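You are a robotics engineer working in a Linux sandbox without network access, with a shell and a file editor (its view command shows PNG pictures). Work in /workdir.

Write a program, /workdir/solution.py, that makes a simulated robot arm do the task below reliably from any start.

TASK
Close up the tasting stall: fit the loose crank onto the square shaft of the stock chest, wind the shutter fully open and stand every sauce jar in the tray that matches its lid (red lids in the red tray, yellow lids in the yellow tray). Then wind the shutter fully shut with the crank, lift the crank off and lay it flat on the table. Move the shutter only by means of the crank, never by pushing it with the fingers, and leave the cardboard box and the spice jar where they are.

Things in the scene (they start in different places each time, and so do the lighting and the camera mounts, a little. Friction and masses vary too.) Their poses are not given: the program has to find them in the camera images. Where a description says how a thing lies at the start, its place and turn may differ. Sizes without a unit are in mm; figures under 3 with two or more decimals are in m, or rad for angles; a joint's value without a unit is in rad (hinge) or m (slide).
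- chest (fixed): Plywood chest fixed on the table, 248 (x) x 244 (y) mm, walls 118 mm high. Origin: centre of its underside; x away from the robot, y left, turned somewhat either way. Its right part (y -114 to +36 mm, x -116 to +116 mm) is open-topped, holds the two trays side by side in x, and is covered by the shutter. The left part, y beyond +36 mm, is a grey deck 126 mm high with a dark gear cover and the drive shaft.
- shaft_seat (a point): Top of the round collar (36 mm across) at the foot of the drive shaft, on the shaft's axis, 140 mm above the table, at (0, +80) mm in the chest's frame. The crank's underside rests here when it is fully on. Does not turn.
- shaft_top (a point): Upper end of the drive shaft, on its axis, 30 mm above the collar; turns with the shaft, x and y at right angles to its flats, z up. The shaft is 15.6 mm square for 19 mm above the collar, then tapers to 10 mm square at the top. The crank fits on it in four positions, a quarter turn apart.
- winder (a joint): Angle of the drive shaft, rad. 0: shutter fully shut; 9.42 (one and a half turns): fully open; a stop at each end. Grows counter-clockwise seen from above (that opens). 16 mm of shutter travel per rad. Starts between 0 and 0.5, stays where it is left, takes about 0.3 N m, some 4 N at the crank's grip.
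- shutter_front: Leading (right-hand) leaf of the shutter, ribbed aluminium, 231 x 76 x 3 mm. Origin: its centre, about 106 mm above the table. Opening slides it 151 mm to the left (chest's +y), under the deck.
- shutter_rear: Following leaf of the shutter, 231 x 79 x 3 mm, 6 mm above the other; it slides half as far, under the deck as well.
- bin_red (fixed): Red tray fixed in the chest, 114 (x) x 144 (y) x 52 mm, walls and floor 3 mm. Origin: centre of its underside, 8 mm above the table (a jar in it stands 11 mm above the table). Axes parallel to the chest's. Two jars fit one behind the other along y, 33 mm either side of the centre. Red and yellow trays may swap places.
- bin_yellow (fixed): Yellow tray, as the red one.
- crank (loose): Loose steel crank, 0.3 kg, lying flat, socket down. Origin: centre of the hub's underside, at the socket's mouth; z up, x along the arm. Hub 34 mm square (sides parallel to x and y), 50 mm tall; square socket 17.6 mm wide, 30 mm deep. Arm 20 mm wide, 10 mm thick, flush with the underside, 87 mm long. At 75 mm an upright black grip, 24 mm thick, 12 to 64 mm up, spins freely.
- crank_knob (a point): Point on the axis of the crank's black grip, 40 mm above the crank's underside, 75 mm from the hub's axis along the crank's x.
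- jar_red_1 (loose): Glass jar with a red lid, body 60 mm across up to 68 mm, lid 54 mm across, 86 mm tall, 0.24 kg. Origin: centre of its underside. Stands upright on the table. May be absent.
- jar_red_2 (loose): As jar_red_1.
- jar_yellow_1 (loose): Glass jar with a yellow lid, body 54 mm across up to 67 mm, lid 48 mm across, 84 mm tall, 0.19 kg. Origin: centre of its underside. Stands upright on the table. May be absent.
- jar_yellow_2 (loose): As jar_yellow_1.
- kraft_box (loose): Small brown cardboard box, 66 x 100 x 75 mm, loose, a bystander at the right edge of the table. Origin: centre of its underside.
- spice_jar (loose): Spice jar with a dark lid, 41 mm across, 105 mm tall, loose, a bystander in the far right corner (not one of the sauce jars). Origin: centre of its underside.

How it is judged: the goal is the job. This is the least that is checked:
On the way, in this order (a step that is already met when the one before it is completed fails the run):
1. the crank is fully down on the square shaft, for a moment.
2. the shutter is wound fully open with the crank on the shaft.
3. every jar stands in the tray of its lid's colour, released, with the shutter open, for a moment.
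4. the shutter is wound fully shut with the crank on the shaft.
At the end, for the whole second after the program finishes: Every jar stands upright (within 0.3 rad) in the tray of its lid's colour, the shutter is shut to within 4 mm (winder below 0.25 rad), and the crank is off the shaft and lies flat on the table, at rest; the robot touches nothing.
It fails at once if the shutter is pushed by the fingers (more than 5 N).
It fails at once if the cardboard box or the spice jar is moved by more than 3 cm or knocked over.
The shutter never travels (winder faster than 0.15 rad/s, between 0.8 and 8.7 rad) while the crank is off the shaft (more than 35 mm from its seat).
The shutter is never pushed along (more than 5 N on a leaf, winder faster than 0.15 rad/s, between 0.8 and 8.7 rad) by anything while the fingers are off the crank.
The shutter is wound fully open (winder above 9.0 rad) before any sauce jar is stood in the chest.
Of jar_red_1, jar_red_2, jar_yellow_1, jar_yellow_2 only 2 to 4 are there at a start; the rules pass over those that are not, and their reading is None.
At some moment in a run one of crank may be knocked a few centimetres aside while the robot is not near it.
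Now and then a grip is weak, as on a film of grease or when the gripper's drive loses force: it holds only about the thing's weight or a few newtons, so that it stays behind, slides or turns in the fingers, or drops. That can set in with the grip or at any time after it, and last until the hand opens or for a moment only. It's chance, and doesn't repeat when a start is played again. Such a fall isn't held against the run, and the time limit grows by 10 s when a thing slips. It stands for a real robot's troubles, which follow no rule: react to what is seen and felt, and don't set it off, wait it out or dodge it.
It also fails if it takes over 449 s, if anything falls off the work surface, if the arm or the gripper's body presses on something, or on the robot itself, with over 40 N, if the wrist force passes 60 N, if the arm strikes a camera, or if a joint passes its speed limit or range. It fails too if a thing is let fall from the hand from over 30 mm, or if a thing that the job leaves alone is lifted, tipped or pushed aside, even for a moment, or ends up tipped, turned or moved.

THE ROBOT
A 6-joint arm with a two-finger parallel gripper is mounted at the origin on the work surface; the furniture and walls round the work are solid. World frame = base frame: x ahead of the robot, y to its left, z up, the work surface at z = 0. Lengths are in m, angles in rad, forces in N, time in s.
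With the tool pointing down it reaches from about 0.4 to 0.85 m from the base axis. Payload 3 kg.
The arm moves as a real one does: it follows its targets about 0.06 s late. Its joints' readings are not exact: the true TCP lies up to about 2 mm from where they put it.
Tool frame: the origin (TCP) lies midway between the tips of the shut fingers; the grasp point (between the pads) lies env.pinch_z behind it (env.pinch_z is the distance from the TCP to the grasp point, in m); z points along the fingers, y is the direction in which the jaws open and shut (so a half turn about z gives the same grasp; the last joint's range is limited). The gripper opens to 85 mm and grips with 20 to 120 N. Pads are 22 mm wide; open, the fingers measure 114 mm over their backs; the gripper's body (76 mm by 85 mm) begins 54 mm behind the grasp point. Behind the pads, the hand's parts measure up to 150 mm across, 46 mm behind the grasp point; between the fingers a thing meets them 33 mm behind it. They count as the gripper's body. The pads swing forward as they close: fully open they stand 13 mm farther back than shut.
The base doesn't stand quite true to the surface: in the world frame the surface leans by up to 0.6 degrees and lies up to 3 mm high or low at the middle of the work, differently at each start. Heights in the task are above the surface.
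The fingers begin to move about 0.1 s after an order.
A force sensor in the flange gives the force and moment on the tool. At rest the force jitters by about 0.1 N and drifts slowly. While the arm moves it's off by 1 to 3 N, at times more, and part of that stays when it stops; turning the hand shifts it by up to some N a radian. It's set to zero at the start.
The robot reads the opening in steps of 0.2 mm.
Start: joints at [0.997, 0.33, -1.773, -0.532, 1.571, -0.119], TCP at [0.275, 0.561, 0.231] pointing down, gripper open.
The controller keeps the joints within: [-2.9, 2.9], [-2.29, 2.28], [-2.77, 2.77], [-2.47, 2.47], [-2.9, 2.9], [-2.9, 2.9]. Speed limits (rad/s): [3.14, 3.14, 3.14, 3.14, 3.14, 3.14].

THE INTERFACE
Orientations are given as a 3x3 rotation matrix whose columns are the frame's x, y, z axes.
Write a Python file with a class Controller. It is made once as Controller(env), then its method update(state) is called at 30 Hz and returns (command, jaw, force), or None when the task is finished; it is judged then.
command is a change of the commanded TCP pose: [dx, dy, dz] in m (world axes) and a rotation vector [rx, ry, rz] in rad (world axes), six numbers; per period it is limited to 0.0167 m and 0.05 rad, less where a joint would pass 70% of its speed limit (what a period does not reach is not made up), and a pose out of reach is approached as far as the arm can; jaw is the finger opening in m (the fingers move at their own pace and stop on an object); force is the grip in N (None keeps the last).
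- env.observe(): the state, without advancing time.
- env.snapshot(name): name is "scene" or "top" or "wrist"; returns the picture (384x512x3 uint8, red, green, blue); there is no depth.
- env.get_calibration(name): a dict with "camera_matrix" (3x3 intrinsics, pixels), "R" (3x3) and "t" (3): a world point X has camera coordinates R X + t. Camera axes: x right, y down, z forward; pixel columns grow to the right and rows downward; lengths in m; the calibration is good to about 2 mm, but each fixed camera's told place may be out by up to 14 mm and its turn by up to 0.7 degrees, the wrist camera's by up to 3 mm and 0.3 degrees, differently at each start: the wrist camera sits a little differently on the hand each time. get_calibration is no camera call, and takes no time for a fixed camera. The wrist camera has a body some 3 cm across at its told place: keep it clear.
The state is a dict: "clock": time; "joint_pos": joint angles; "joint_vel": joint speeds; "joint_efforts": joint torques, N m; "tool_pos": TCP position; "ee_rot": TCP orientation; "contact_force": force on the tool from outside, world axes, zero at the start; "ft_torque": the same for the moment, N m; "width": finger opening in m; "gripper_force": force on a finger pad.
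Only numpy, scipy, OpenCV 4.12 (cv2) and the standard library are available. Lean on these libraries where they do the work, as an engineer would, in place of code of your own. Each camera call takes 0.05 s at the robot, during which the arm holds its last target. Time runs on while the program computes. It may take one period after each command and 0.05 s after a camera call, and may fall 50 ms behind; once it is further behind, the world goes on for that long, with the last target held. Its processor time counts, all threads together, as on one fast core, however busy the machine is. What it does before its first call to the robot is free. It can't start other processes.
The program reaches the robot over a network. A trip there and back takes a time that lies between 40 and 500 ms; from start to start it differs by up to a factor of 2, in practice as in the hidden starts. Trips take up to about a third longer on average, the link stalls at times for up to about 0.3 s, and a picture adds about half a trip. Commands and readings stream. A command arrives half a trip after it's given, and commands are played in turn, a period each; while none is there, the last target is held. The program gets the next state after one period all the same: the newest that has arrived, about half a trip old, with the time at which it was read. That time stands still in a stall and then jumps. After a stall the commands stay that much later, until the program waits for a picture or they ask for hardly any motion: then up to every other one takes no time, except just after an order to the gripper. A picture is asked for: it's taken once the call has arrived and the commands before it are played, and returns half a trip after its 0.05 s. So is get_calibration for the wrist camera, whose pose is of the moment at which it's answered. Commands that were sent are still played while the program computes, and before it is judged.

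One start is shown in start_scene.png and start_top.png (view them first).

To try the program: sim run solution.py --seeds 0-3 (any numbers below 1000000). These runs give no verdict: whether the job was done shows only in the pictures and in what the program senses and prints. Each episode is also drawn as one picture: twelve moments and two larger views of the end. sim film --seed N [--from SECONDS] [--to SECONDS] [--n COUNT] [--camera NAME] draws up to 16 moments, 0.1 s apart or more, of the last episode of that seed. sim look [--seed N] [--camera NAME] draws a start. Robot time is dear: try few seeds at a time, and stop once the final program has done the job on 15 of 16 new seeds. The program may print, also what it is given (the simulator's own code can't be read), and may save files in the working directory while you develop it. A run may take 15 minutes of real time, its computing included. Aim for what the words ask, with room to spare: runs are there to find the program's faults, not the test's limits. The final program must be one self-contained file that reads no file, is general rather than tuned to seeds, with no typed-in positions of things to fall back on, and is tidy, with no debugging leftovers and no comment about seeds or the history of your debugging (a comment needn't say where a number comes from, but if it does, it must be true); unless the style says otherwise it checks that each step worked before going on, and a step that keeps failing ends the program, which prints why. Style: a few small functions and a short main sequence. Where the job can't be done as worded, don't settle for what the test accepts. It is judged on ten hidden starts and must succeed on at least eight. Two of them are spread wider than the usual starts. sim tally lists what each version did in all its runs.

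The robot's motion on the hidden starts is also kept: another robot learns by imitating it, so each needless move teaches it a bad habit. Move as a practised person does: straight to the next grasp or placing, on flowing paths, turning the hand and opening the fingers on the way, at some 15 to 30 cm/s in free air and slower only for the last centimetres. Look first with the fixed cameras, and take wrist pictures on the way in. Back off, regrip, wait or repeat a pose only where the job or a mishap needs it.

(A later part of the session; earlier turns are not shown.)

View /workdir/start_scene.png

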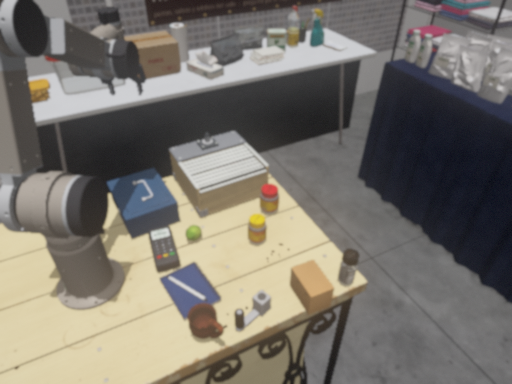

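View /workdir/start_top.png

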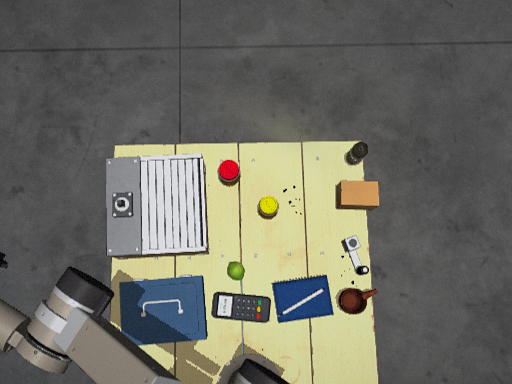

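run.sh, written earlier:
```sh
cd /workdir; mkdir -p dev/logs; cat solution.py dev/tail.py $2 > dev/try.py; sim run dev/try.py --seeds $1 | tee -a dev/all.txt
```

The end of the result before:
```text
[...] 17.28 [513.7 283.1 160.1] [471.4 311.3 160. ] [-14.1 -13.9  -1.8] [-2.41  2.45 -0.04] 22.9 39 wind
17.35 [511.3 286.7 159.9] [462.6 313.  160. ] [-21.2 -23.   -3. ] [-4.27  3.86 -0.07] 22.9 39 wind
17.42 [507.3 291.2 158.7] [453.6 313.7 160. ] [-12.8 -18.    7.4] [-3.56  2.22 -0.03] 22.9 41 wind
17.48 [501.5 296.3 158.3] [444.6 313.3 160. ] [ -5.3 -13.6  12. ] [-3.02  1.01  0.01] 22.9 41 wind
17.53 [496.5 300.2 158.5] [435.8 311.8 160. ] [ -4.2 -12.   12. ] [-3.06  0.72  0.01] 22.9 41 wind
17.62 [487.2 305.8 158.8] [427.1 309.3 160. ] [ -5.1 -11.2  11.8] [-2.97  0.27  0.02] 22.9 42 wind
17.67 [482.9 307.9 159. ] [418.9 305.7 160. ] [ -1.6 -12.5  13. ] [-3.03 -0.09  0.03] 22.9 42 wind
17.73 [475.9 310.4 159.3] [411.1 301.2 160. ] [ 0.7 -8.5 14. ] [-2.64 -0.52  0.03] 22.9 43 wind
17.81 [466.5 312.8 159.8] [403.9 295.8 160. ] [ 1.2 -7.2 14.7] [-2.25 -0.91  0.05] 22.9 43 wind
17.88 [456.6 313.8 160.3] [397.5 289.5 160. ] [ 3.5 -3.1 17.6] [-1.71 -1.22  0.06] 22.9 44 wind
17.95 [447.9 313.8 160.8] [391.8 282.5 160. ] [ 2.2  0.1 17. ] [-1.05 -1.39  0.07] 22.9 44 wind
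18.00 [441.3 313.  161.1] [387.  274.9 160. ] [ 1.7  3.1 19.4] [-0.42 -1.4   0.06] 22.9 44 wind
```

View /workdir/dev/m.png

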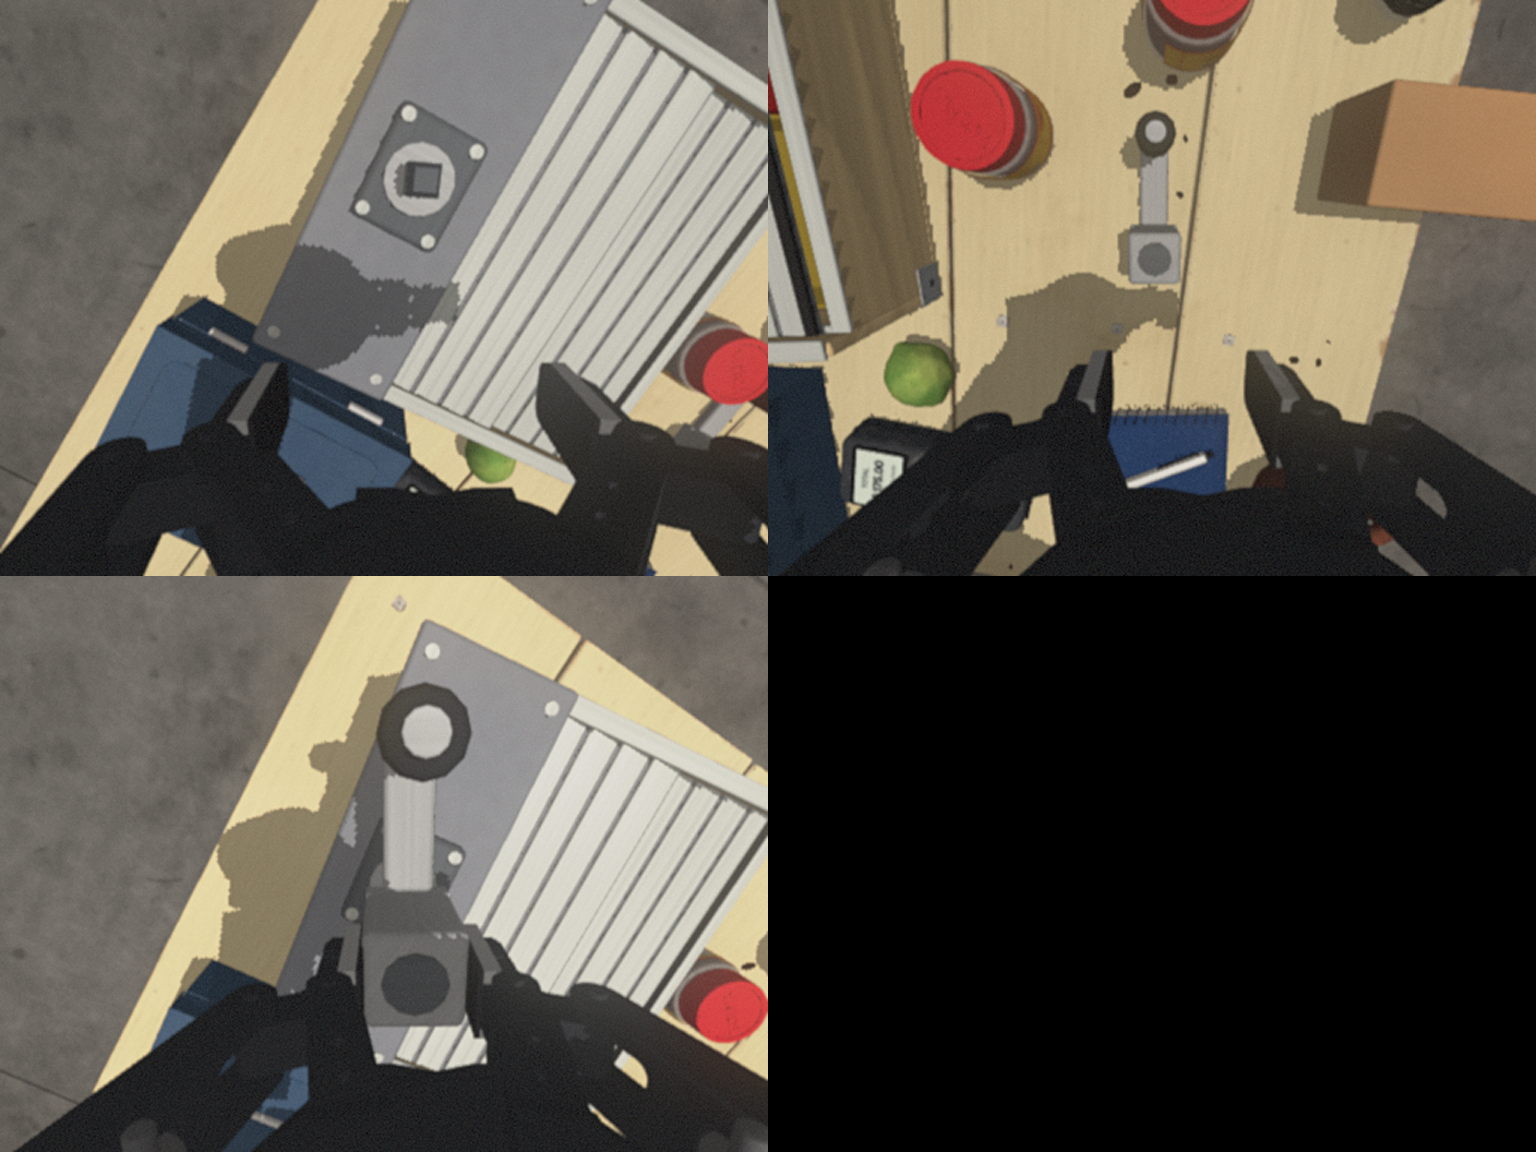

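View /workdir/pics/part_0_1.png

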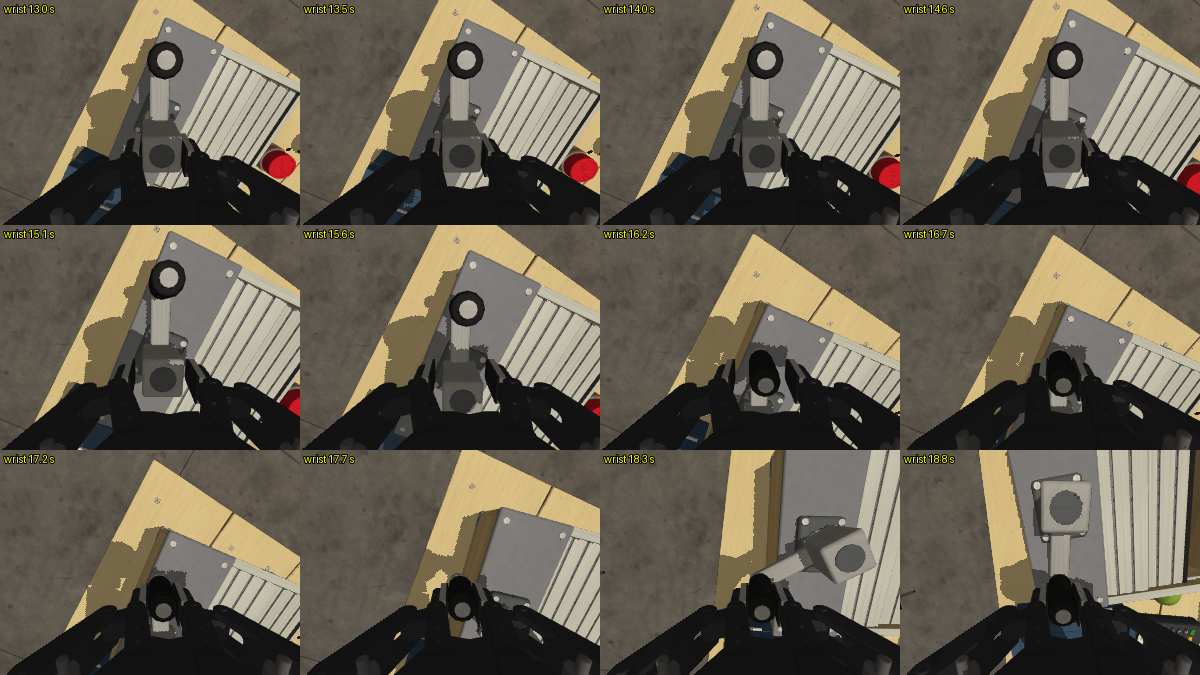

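```bash
cd /workdir; cat > dev/cal.py <<'E'
def _run(self):
    r=self.robot; r.calibrate_wrist_camera(); self.survey()
    yield from self.inspect_shaft()
    measure_seat((yield from r.wrist_view()),self.seat)
    for dx,dy,z,yaw in ((0,0.07,.2,0),(0,-0.07,.2,0),(0,0,.2,-1.57),(0,0,.2,1.57)):
        yield from r.move((r.viewpoint(at(shifted(self.seat,dx,dy),z=z,yaw=yaw)),FAST)); yield from r.wait(.5)
        measure_seat((yield from r.wrist_view()),self.seat)
    yield from r.move((at(self.crank,z=.2),FAST))
    for dy in (-.07,.07):
        yield from r.move((r.viewpoint(shifted(self.crank,.06,dy,.14)),FAST)); yield from r.wait(.5)
        v=yield from r.wrist_view(); measure_crank(v,self.crank)
        for c,j in self.jars: measure_jar(v,c,j)
Job.run=_run
E
bash dev/run.sh 1 dev/cal.py
cat >> dev/lib.py <<'E'
def ik(P):
    P=np.atleast_2d(P);rr=np.hypot(P[:,0],P[:,1]);q1=np.arctan2(P[:,1],P[:,0])-np.arcsin(.07419/rr);r=np.sqrt(rr**2-.07419**2)-.232;z=P[:,2]-.0486
    a,b=.3619,.3148;e=np.arccos((r*r+z*z-a*a-b*b)/(2*a*b));q2=np.arctan2(r,z)-np.arctan2(b*np.sin(e),a+b*np.cos(e))
    return np.c_[q1,q2,-e,np.pi/2-q2-e,q1*0+np.pi/2,q1-P[:,3]]
def plot(t,rows,f='dev/m.png',W=1800,H=200):
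    out=[]
    for name,ys in rows:
        im=np.full((H,W,3),255,np.uint8);ys=np.atleast_2d(ys);lo,hi=ys.min(),ys.max()+1e-9
        X=(t-t[0])/(t[-1]-t[0])*(W-1);Y=lambda y:(H-5-(y-lo)/(hi-lo)*(H-10))
        for s in range(int(t[0])+1,int(t[-1])+1):
            x=int((s-t[0])/(t[-1]-t[0])*(W-1));cv2.line(im,(x,0),(x,H),(230,230,230));cv2.putText(im,str(s),(x,H-3),0,.35,(0,0,0))
        cv2.line(im,(0,int(Y(0))),(W,int(Y(0))),(180,180,180));im[-1]=0
        for y,c in zip(ys,[(0,0,255),(0,160,0),(255,0,0),(0,0,0)]): cv2.polylines(im,[np.c_[X,Y(y)].astype(np.int32)],False,c,1,cv2.LINE_AA)
        cv2.putText(im,'%s [%.3g, %.3g]'%(name,lo,hi),(5,14),0,.5,(0,0,0));out.append(im)
    cv2.imwrite(f,np.vstack(out))
E
dev/x "
L,V=load(928373)
t=np.array([l[0]['clock'] for l in L]);Q=np.array([l[0]['joint_pos'] for l in L]);W=np.array([l[0]['joint_vel'] for l in L]);C=ik([l[1] for l in L])
cuts=[0]+list(np.nonzero(np.diff(t)>.45)[0]+1)+[len(t)];E=Q*0
for a,b in zip(cuts,cuts[1:]):
    tc=np.arange(b-a)/30;tc+=np.median(t[a:b]-tc);Ds=np.arange(.2,.8,.002)
    D=[Ds[np.argmin([np.std(np.interp(t[a:b]-d,tc,C[a:b,j])-Q[a:b,j]) for d in Ds])] for j in (0,1,2,3,5)];print(t[a],np.array(D))
    for j in range(6):E[a:b,j]=Q[a:b,j]-np.interp(t[a:b]-D[0],tc,C[a:b,j])
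plot(t,[('q%d err mrad, vel*10'%(j+1),[E[:,j]*1e3,W[:,j]*10]) for j in (0,1,2,3,5)]+[('tilt',(Q[:,1]-Q[:,2]+Q[:,3]-np.pi/2)*1e3)])
"
```

View /workdir/dev/m.png

```text
seed 1: ran (26.35 s, 0.12 s of it while the program computed)
  peaks (forces smoothed over 0.04 s; joint_speed as a share of its limit): {'wrist_N': 2.34, 'joint_speed': 0.5}
  printed:
    DBG pad [-0.0011 -0.002  -0.0005] 0.9791666666666666
    DBG find_seat [np.float32(0.5427686), np.float32(0.38196564)]
    DBG jars [('red', array([ 0.548, -0.124,  0.   ,  0.   ])), ('red', array([ 0.468, -0.014,  0.   ,  0.   ]))]
    LOG 928373
    DBG find_seat [np.float32(0.5936251)]
    DBG seat [0.444  0.254  0.14   0.1204] [0.4527 0.2387 0.1359 0.1375] 0.9868421052631579
    DBG winder 0.4000000000000007
    DBG find_seat [np.float32(0.56881744)]
    DBG seat [0.4527 0.2387 0.1359 0.1375] [0.4526 0.2388 0.1362 0.1375] 0.9473684210526315
    DBG find_seat [np.float32(0.39416152), np.float32(0.31680718)]
    DBG seat [0.4527 0.2387 0.1359 0.1375] [0.4523 0.2383 0.1341 0.14  ] 0.8333333333333334
    DBG find_seat [np.float32(0.43909612), np.float32(0.33379313)]
    DBG seat [0.4527 0.2387 0.1359 0.1375] [0.4528 0.2385 0.1398 0.1332] 0.7945205479452054
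    DBG find_seat [np.float32(0.59394246)]
    DBG seat [0.4527 0.2387 0.1359 0.1375] [0.4531 0.2396 0.1358 0.1362] 1.0
    DBG find_seat [np.float32(0.4170724)]
    DBG seat [0.4527 0.2387 0.1359 0.1375] [0.4534 0.2385 0.1368 0.1351] 1.0
    DBG crank [ 0.4107 -0.1333  0.      0.1077] [ 0.4122 -0.1349  0.0006  0.103 ] 1.0 0.82681537
    DBG jar red [ 0.4767 -0.0293  0.      0.    ] [ 0.4797 -0.0363 -0.0063] 0.41935483870967744
    DBG crank [ 0.4107 -0.1333  0.      0.1077] [ 0.4117 -0.1345 -0.0004  0.0998] 1.0 0.87348473
    DBG jar red [ 0.4767 -0.0293  0.      0.    ] [ 0.4815 -0.028  -0.0112] 1.0
    The stall is closed up.
seed 1 drawn, picture: /workdir/pics/film_16_1.png
1 run
0.175 [0.2 0.2 0.2 0.2 0.2]
1.3917 [0.46  0.45  0.454 0.456 0.478]
4.2667 [0.2 0.2 0.2 0.2 0.2]
5.2583 [0.47  0.486 0.522 0.446 0.452]
7.7167 [0.478 0.486 0.488 0.718 0.472]
10.2167 [0.482 0.478 0.484 0.596 0.452]
13.5583 [0.536 0.616 0.59  0.8   0.464]
18.1833 [0.474 0.476 0.468 0.492 0.48 ]
22.3583 [0.464 0.468 0.448 0.438 0.462]
```

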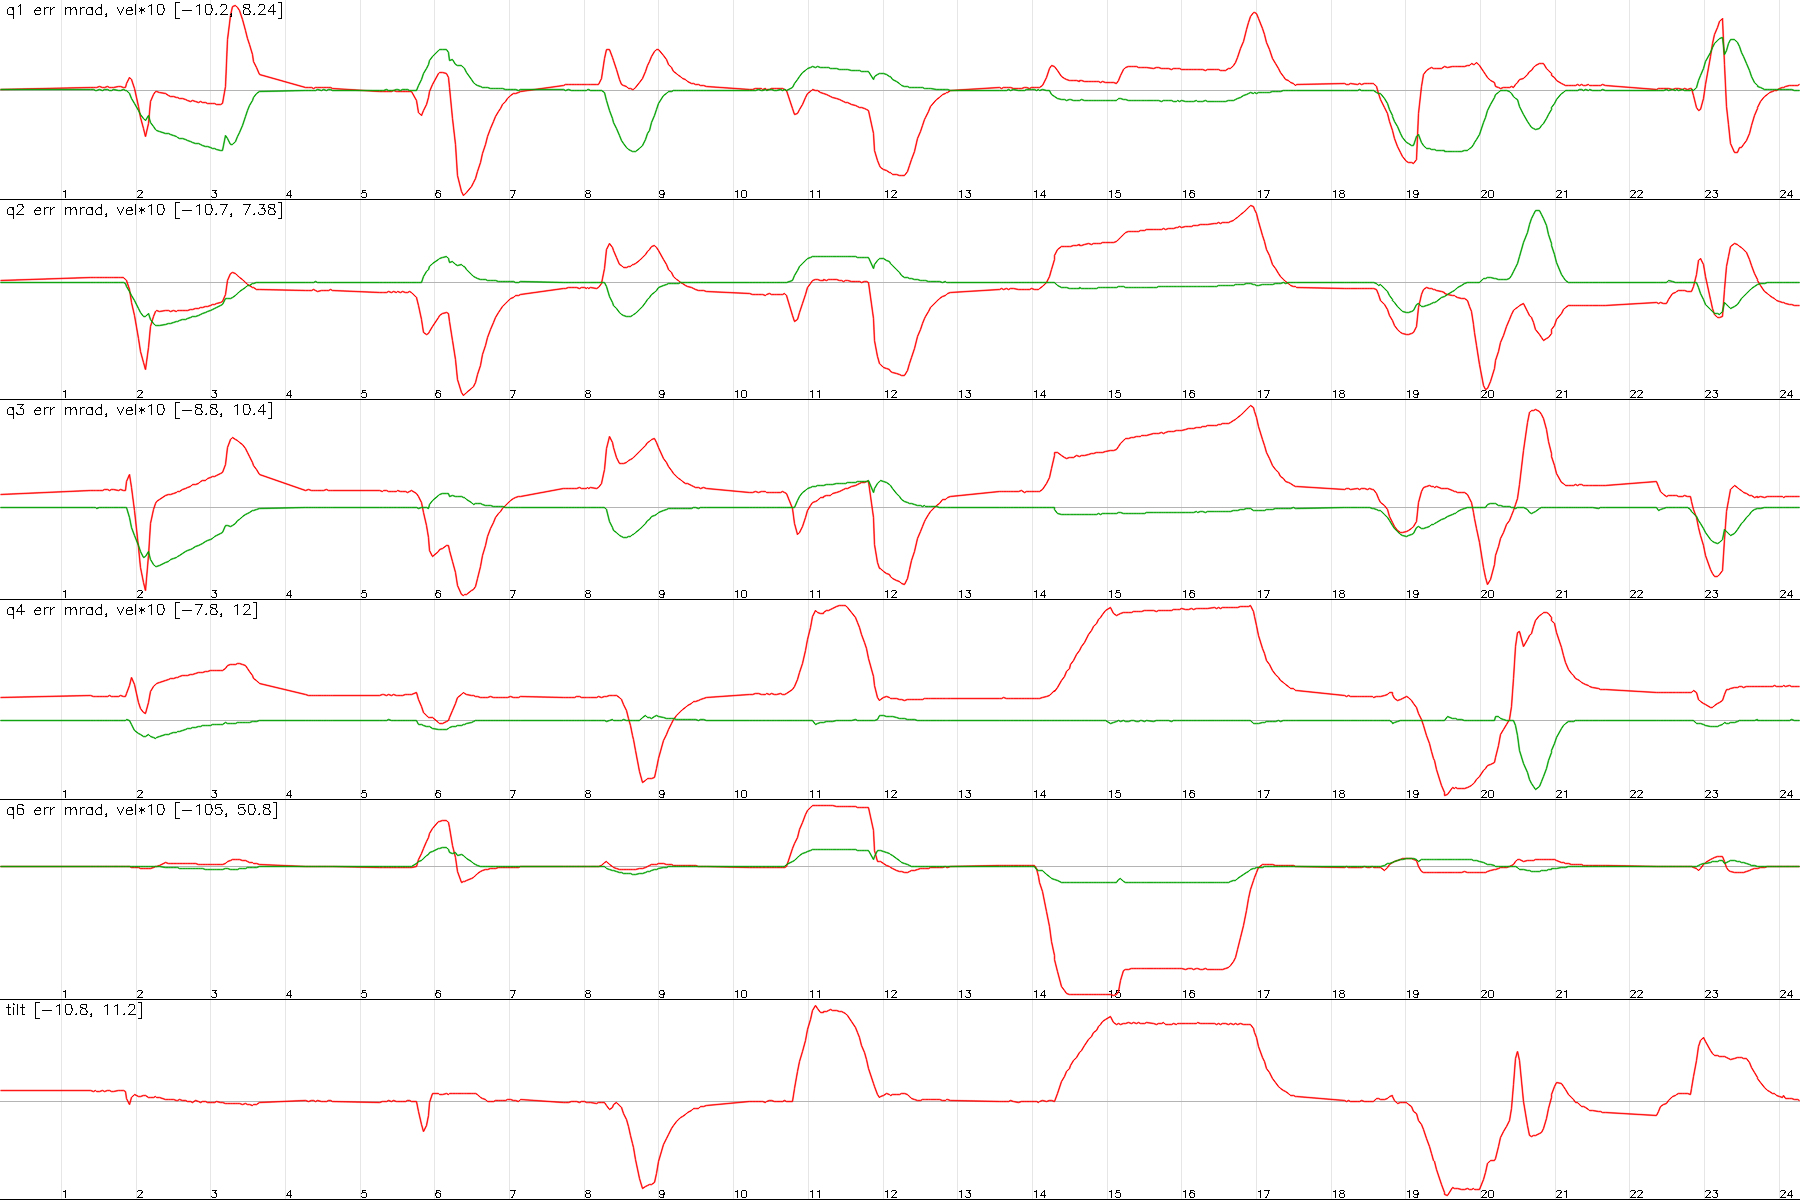

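```bash
cd /workdir; cp dev/logs/928373.pkl dev/cal1.pkl; dev/x "
L,V=load(928373)
t=np.array([l[0]['clock'] for l in L]);Q=np.array([l[0]['joint_pos'] for l in L]);W=np.array([l[0]['joint_vel'] for l in L]);C=ik([l[1] for l in L]);T=np.array([l[0]['joint_efforts'] for l in L])
Cd=np.array([np.interp(t-.46,t,c) for c in C.T]).T
m=(t>5)&(t<20.3)
plot(t[m],[r for j in (1,2,3) for r in (('q%d, cmd'%(j+1),[Q[m,j],Cd[m,j]]),('effort',T[m,j]))],H=170,f='dev/m2.png')
V=[View(*v) for v in V]
def tri(views,c0,r0,bright,img=lambda v:v.grey):
    A=[];obs=[]
    for v in views:
        e=circle((0,0,0),r0,bright,32)
        q,s=fit_edges(v,img(v),e,lambda q:(np.eye(3)*(1+q[2]),np.r_[q[:2],c0[2]]),[c0[0],c0[1],0],(4,3,2,2))
        if s>.8: obs.append((v,q))
    if len(obs)<2: return None
    f=lambda X:np.concatenate([v.project(X[None])[0]-v.project(np.r_[q[:2],c0[2]][None])[0] for v,q in obs])
    s=least_squares(f,c0[:3],x_scale=.01);X=s.x
    return X,np.array([r0*(1+q[2])*(v.eye[2]-X[2])/(v.eye[2]-c0[2]) for v,q in obs]).round(2),s.fun.round(1)
seat=np.array([.4527,.2387,.139,.137])
for p,r in [((0,0,0),18)]+[((x,y,-4),3.7) for x in(-25,25) for y in(-19,19)]+[((x,y,-13),3.5) for x in(-113,113) for y in(-34,33)]:
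    o=tri(V[2:8],shifted(seat,*np.array(p)*MM),r,True)
    if o: print(p,local(seat,o[0])*1e3,*o[1:])
c=np.array([.412,-.1347,0,.101])
for p,r,b in (((0,0,50),10.7,False),((75,0,65),6,True)):
    o=tri(V[8:],shifted(c,*np.array(p)*MM),r,b);print(p,local(c,o[0])*1e3,*o[1:])
sheet([cv2.resize(v.rgb,None,fx=1.3,fy=1.3,interpolation=cv2.INTER_CUBIC) for v in V[4:]],3)
"
```

View /workdir/dev/m.png

View /workdir/dev/m2.png

```text
(0, 0, 0) [ 0.1726  0.3468 -0.2587] [17.48 17.5  17.45 17.65 17.43 17.57] [-0.2 -0.4 -0.1 -0.3  0.4 -0.8  0.4 -0.1  0.5 -0.7 -0.8 -0.8]
(-25, -19, -4) [-24.8741 -18.4936  -3.659 ] [3.58 3.57 3.47 3.6  3.56 3.58] [-0.2 -0.5 -0.2 -0.4  0.4 -0.6  0.4 -0.3  0.7 -0.8 -0.8 -0.9]
(-25, 19, -4) [-24.7631  19.416   -3.015 ] [3.59 3.62 3.58 3.52 3.58 3.59] [-0.  -0.4  0.  -0.4  0.3 -0.7  0.4 -0.1  0.6 -0.7 -0.7 -0.8]
(25, -19, -4) [ 25.123  -18.6232  -4.2387] [3.52 3.54 3.51 3.58 3.56 3.57] [-0.3 -0.4 -0.3 -0.3  0.5 -1.   0.5  0.   0.5 -0.8 -0.9 -1. ]
(25, 19, -4) [25.2056 19.3292 -3.5383] [3.6  3.57 3.6  3.51 3.55 3.57] [-0.2 -0.4 -0.1 -0.3  0.4 -1.   0.4  0.1  0.5 -0.7 -0.9 -0.8]
(-113, -34, -13) [-111.8086  -32.1423  -12.4167] [3.44 3.43 3.44 3.59 3.45 3.55] [-0.2 -0.6 -0.1 -0.6  0.2 -0.6  0.2 -0.4  0.9 -0.9 -0.4 -0.9]
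(-113, 33, -13) [-111.2831   33.4411  -10.9056] [3.53 3.58 2.46 3.45 3.45] [ 0.  -0.2  0.3 -0.2 -0.3 -1.4  1.1 -0.9 -0.5 -0.7]
(113, -34, -13) [ 39.1571 -11.2672 127.5824] [1.19 1.19] [-0.5 -0.7 -0.5 -0.9]
(113, 33, -13) [54.5504 16.0593 98.0934] [1.67 1.66] [-0.5 -0.6 -0.4 -0.6]
(0, 0, 50) [-0.2398  0.1951 49.2908] [10.83 10.85] [ 0.   0.2 -0.  -0.2]
(75, 0, 65) [74.9912  0.2457 64.7624] [5.93 5.81] [ 0.   0.4 -0.  -0.4]
```

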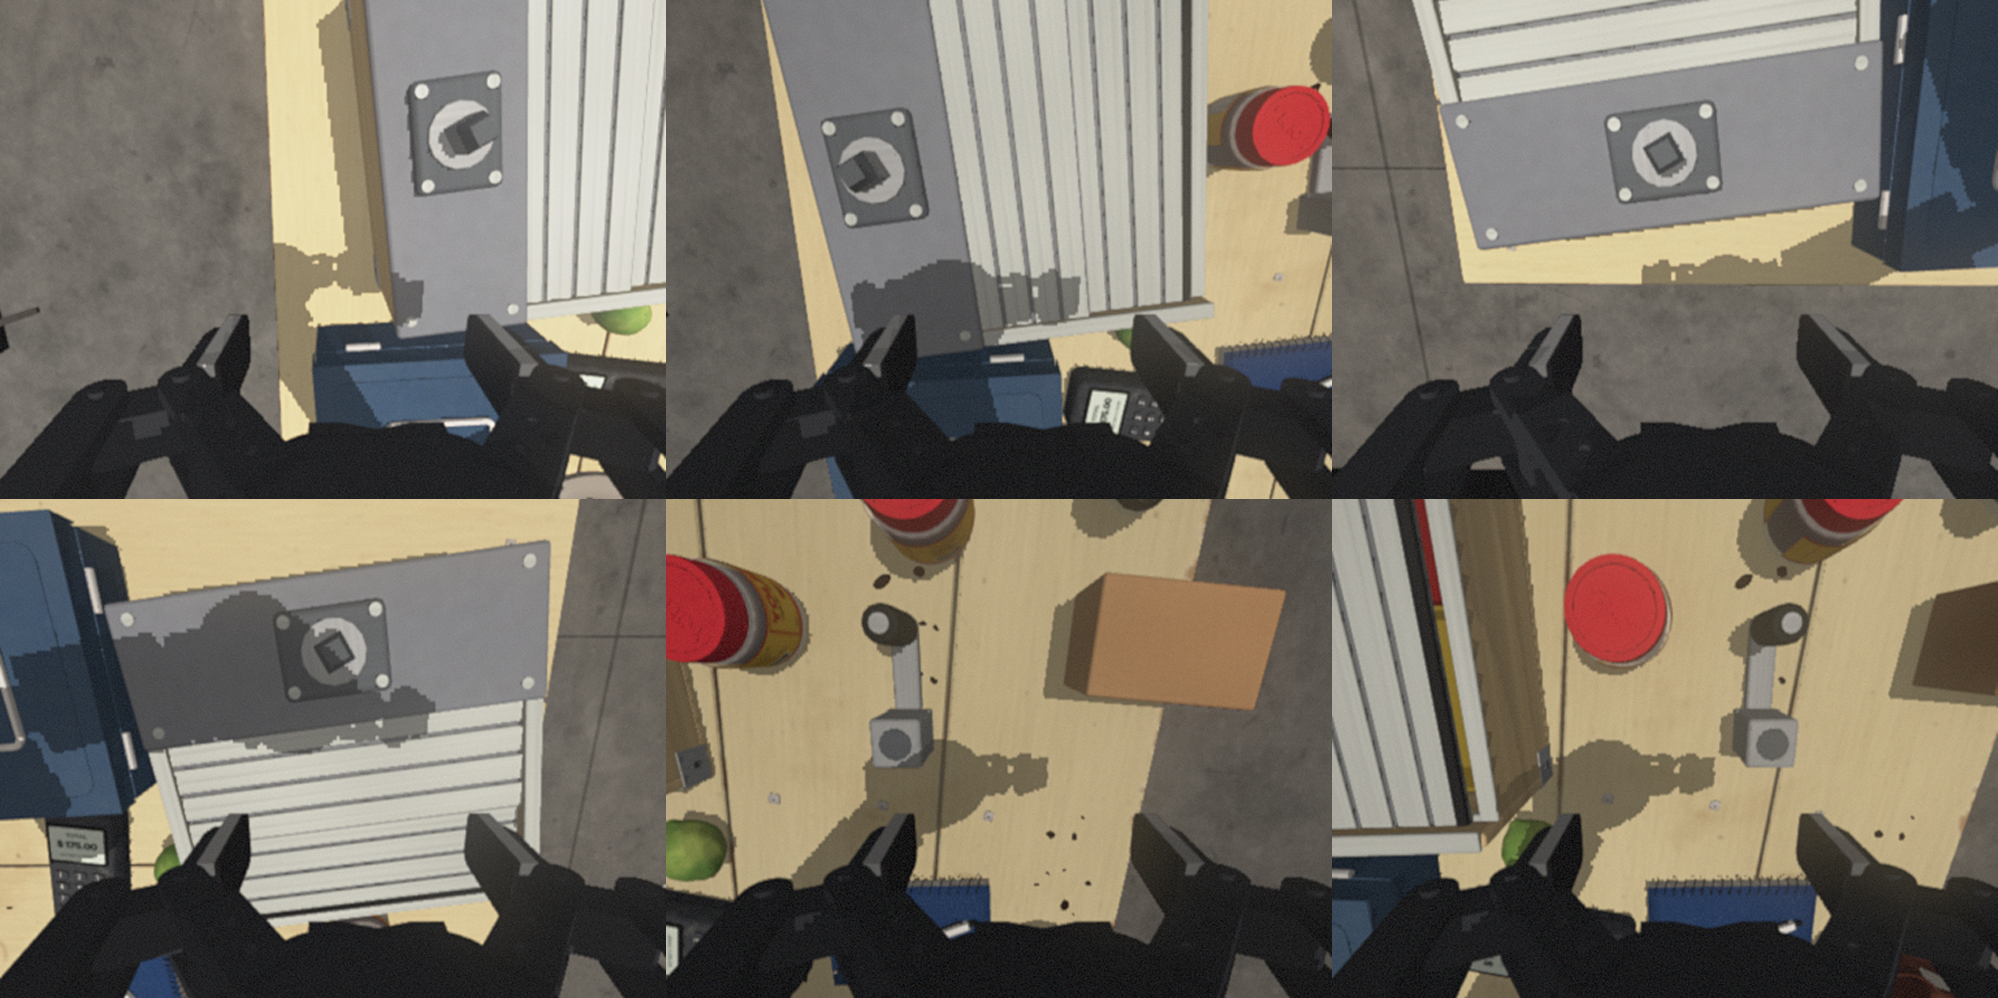

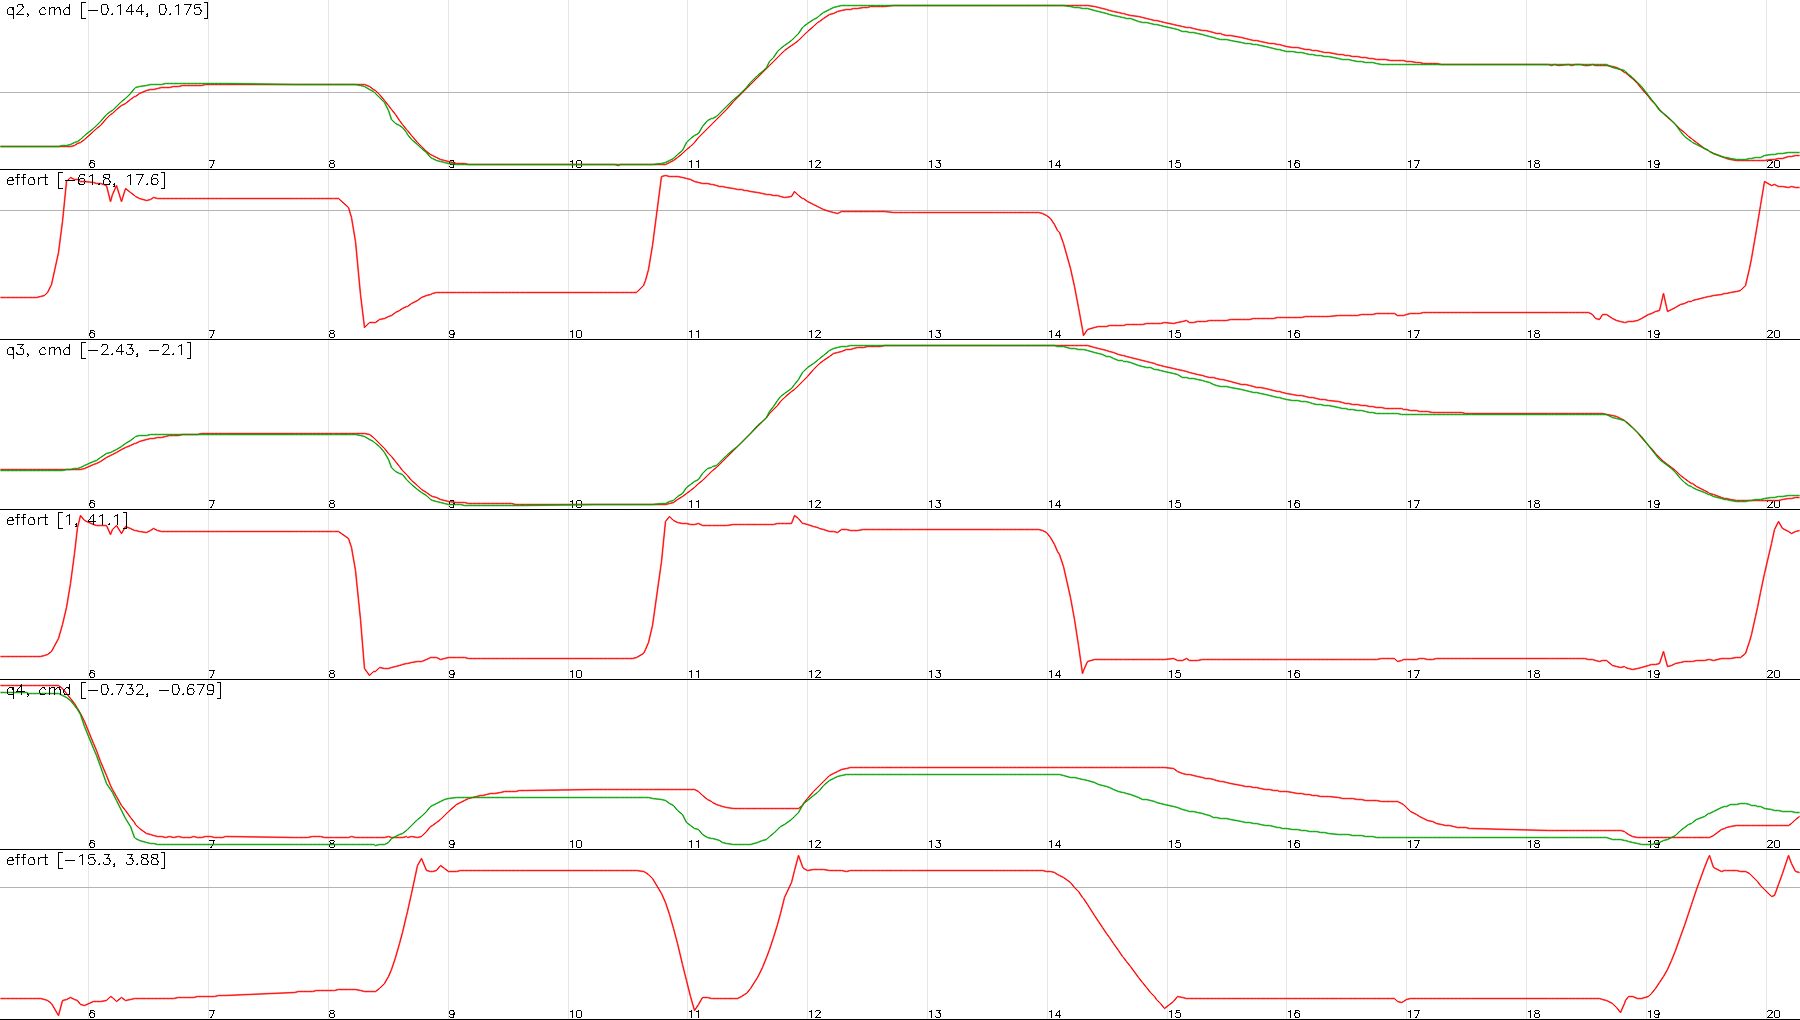

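```bash
cd /workdir; cat > dev/idn.py <<'E'
def _fk(q):
    b=q[1];c=b-q[2];d=c+q[3]-QUARTER
    r=.3619*np.sin(b)+.3148*np.sin(c)+.232*np.cos(d)-.2266*np.sin(d);z=.3619*np.cos(b)+.3148*np.cos(c)-.232*np.sin(d)-.2266*np.cos(d)
    return np.r_[turn(q[0])@[r,.0742,z],turn(q[0])@[0,d,0]]
def _run(self):
    r=self.robot; r.calibrate_wrist_camera(); self.survey()
    yield from r.move((at(self.seat,z=.24,yaw=0),FAST)); yield from r.wait(1.2)
    q=r.state['joint_pos'][:4].copy()
    for v,n in ((.02,40),(-.02,40),(0,20),(.007,80),(0,30)):
        for i in range(n):
            q2=q+v/30; yield _fk(q2)-_fk(q); q=q2
Job.run=_run
E
bash dev/run.sh 2-3 dev/idn.py | grep -e LOG -e seed; dev/x "
rows=[]
for f in sorted(glob.glob('dev/logs/*'),key=os.path.getmtime)[-2:]:
    L,V=load(f);L=L[-215:]
    t=np.array([l[0]['clock'] for l in L]);Q=np.array([l[0]['joint_pos'] for l in L]);T=np.array([l[0]['joint_efforts'] for l in L])
    rows+=[('q',(Q-Q[0]).T[:4]*1e3),('T',(T-T[0]).T[:4])]
    for j in range(4):
        u=T[:,j]-T[0,j];m=(np.arange(215)<50)&(u>.15*u.max())&(u<.7*u.max());m2=(np.arange(215)>115)&(u>.15*u.max())&(u<.7*u.max())
        print(j,np.polyfit(t[m],u[m],1)[0]/.02,np.polyfit(t[m2],u[m2],1)[0]/.007,np.median(u[45:55])-np.median(u[85:95]))
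plot(np.arange(215)/30,rows,H=280)
for L in (pickle.load(open('dev/p1.pkl','rb'))[0],load('dev/cal1.pkl')[0]):
    Q=np.array([l[0]['joint_pos'] for l in L]);T=np.array([l[0]['joint_efforts'] for l in L]);W=np.array([l[0]['joint_vel'] for l in L])
    for j in (0,1,2,3,5):
        m=abs(W[:,j])>.008;A=np.c_[np.sign(W[:,j]),W[:,j],Q[:,0]*0+1,np.sin(Q[:,1]-Q[:,2])*(j in(1,2)),np.sin(Q[:,1])*(j==1)]
        s=least_squares(lambda x:A[m]@x-T[m,j],np.zeros(5),loss='soft_l1',f_scale=.5,x_scale=10);print(j,s.x.round(2),np.median(abs(s.fun)))
"
```

View /workdir/dev/m.png

```text
seed 2: ran (14.67 s, 0.05 s of it while the program computed)
    LOG 6691
seed 3: ran (12.38 s, 0.05 s of it while the program computed)
    LOG 62315
seed 2 drawn, picture: /workdir/pics/film_18_2.png
seed 3 drawn, picture: /workdir/pics/film_18_3.png
0 4756.939935854135 6938.963545226153 31.281611056149643
1 8802.107253082188 12740.258940328848 55.47598391895815
2 4929.4386275233965 7449.97586899113 32.58278267865903
Traceback (most recent call last):
  File "<string>", line 12, in <module>
    print(j,np.polyfit(t[m],u[m],1)[0]/.02,np.polyfit(t[m2],u[m2],1)[0]/.007,np.median(u[45:55])-np.median(u[85:95]))
            ~~~~~~~~~~^^^^^^^^^^^^^
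TypeError: expected non-empty vector for x
```

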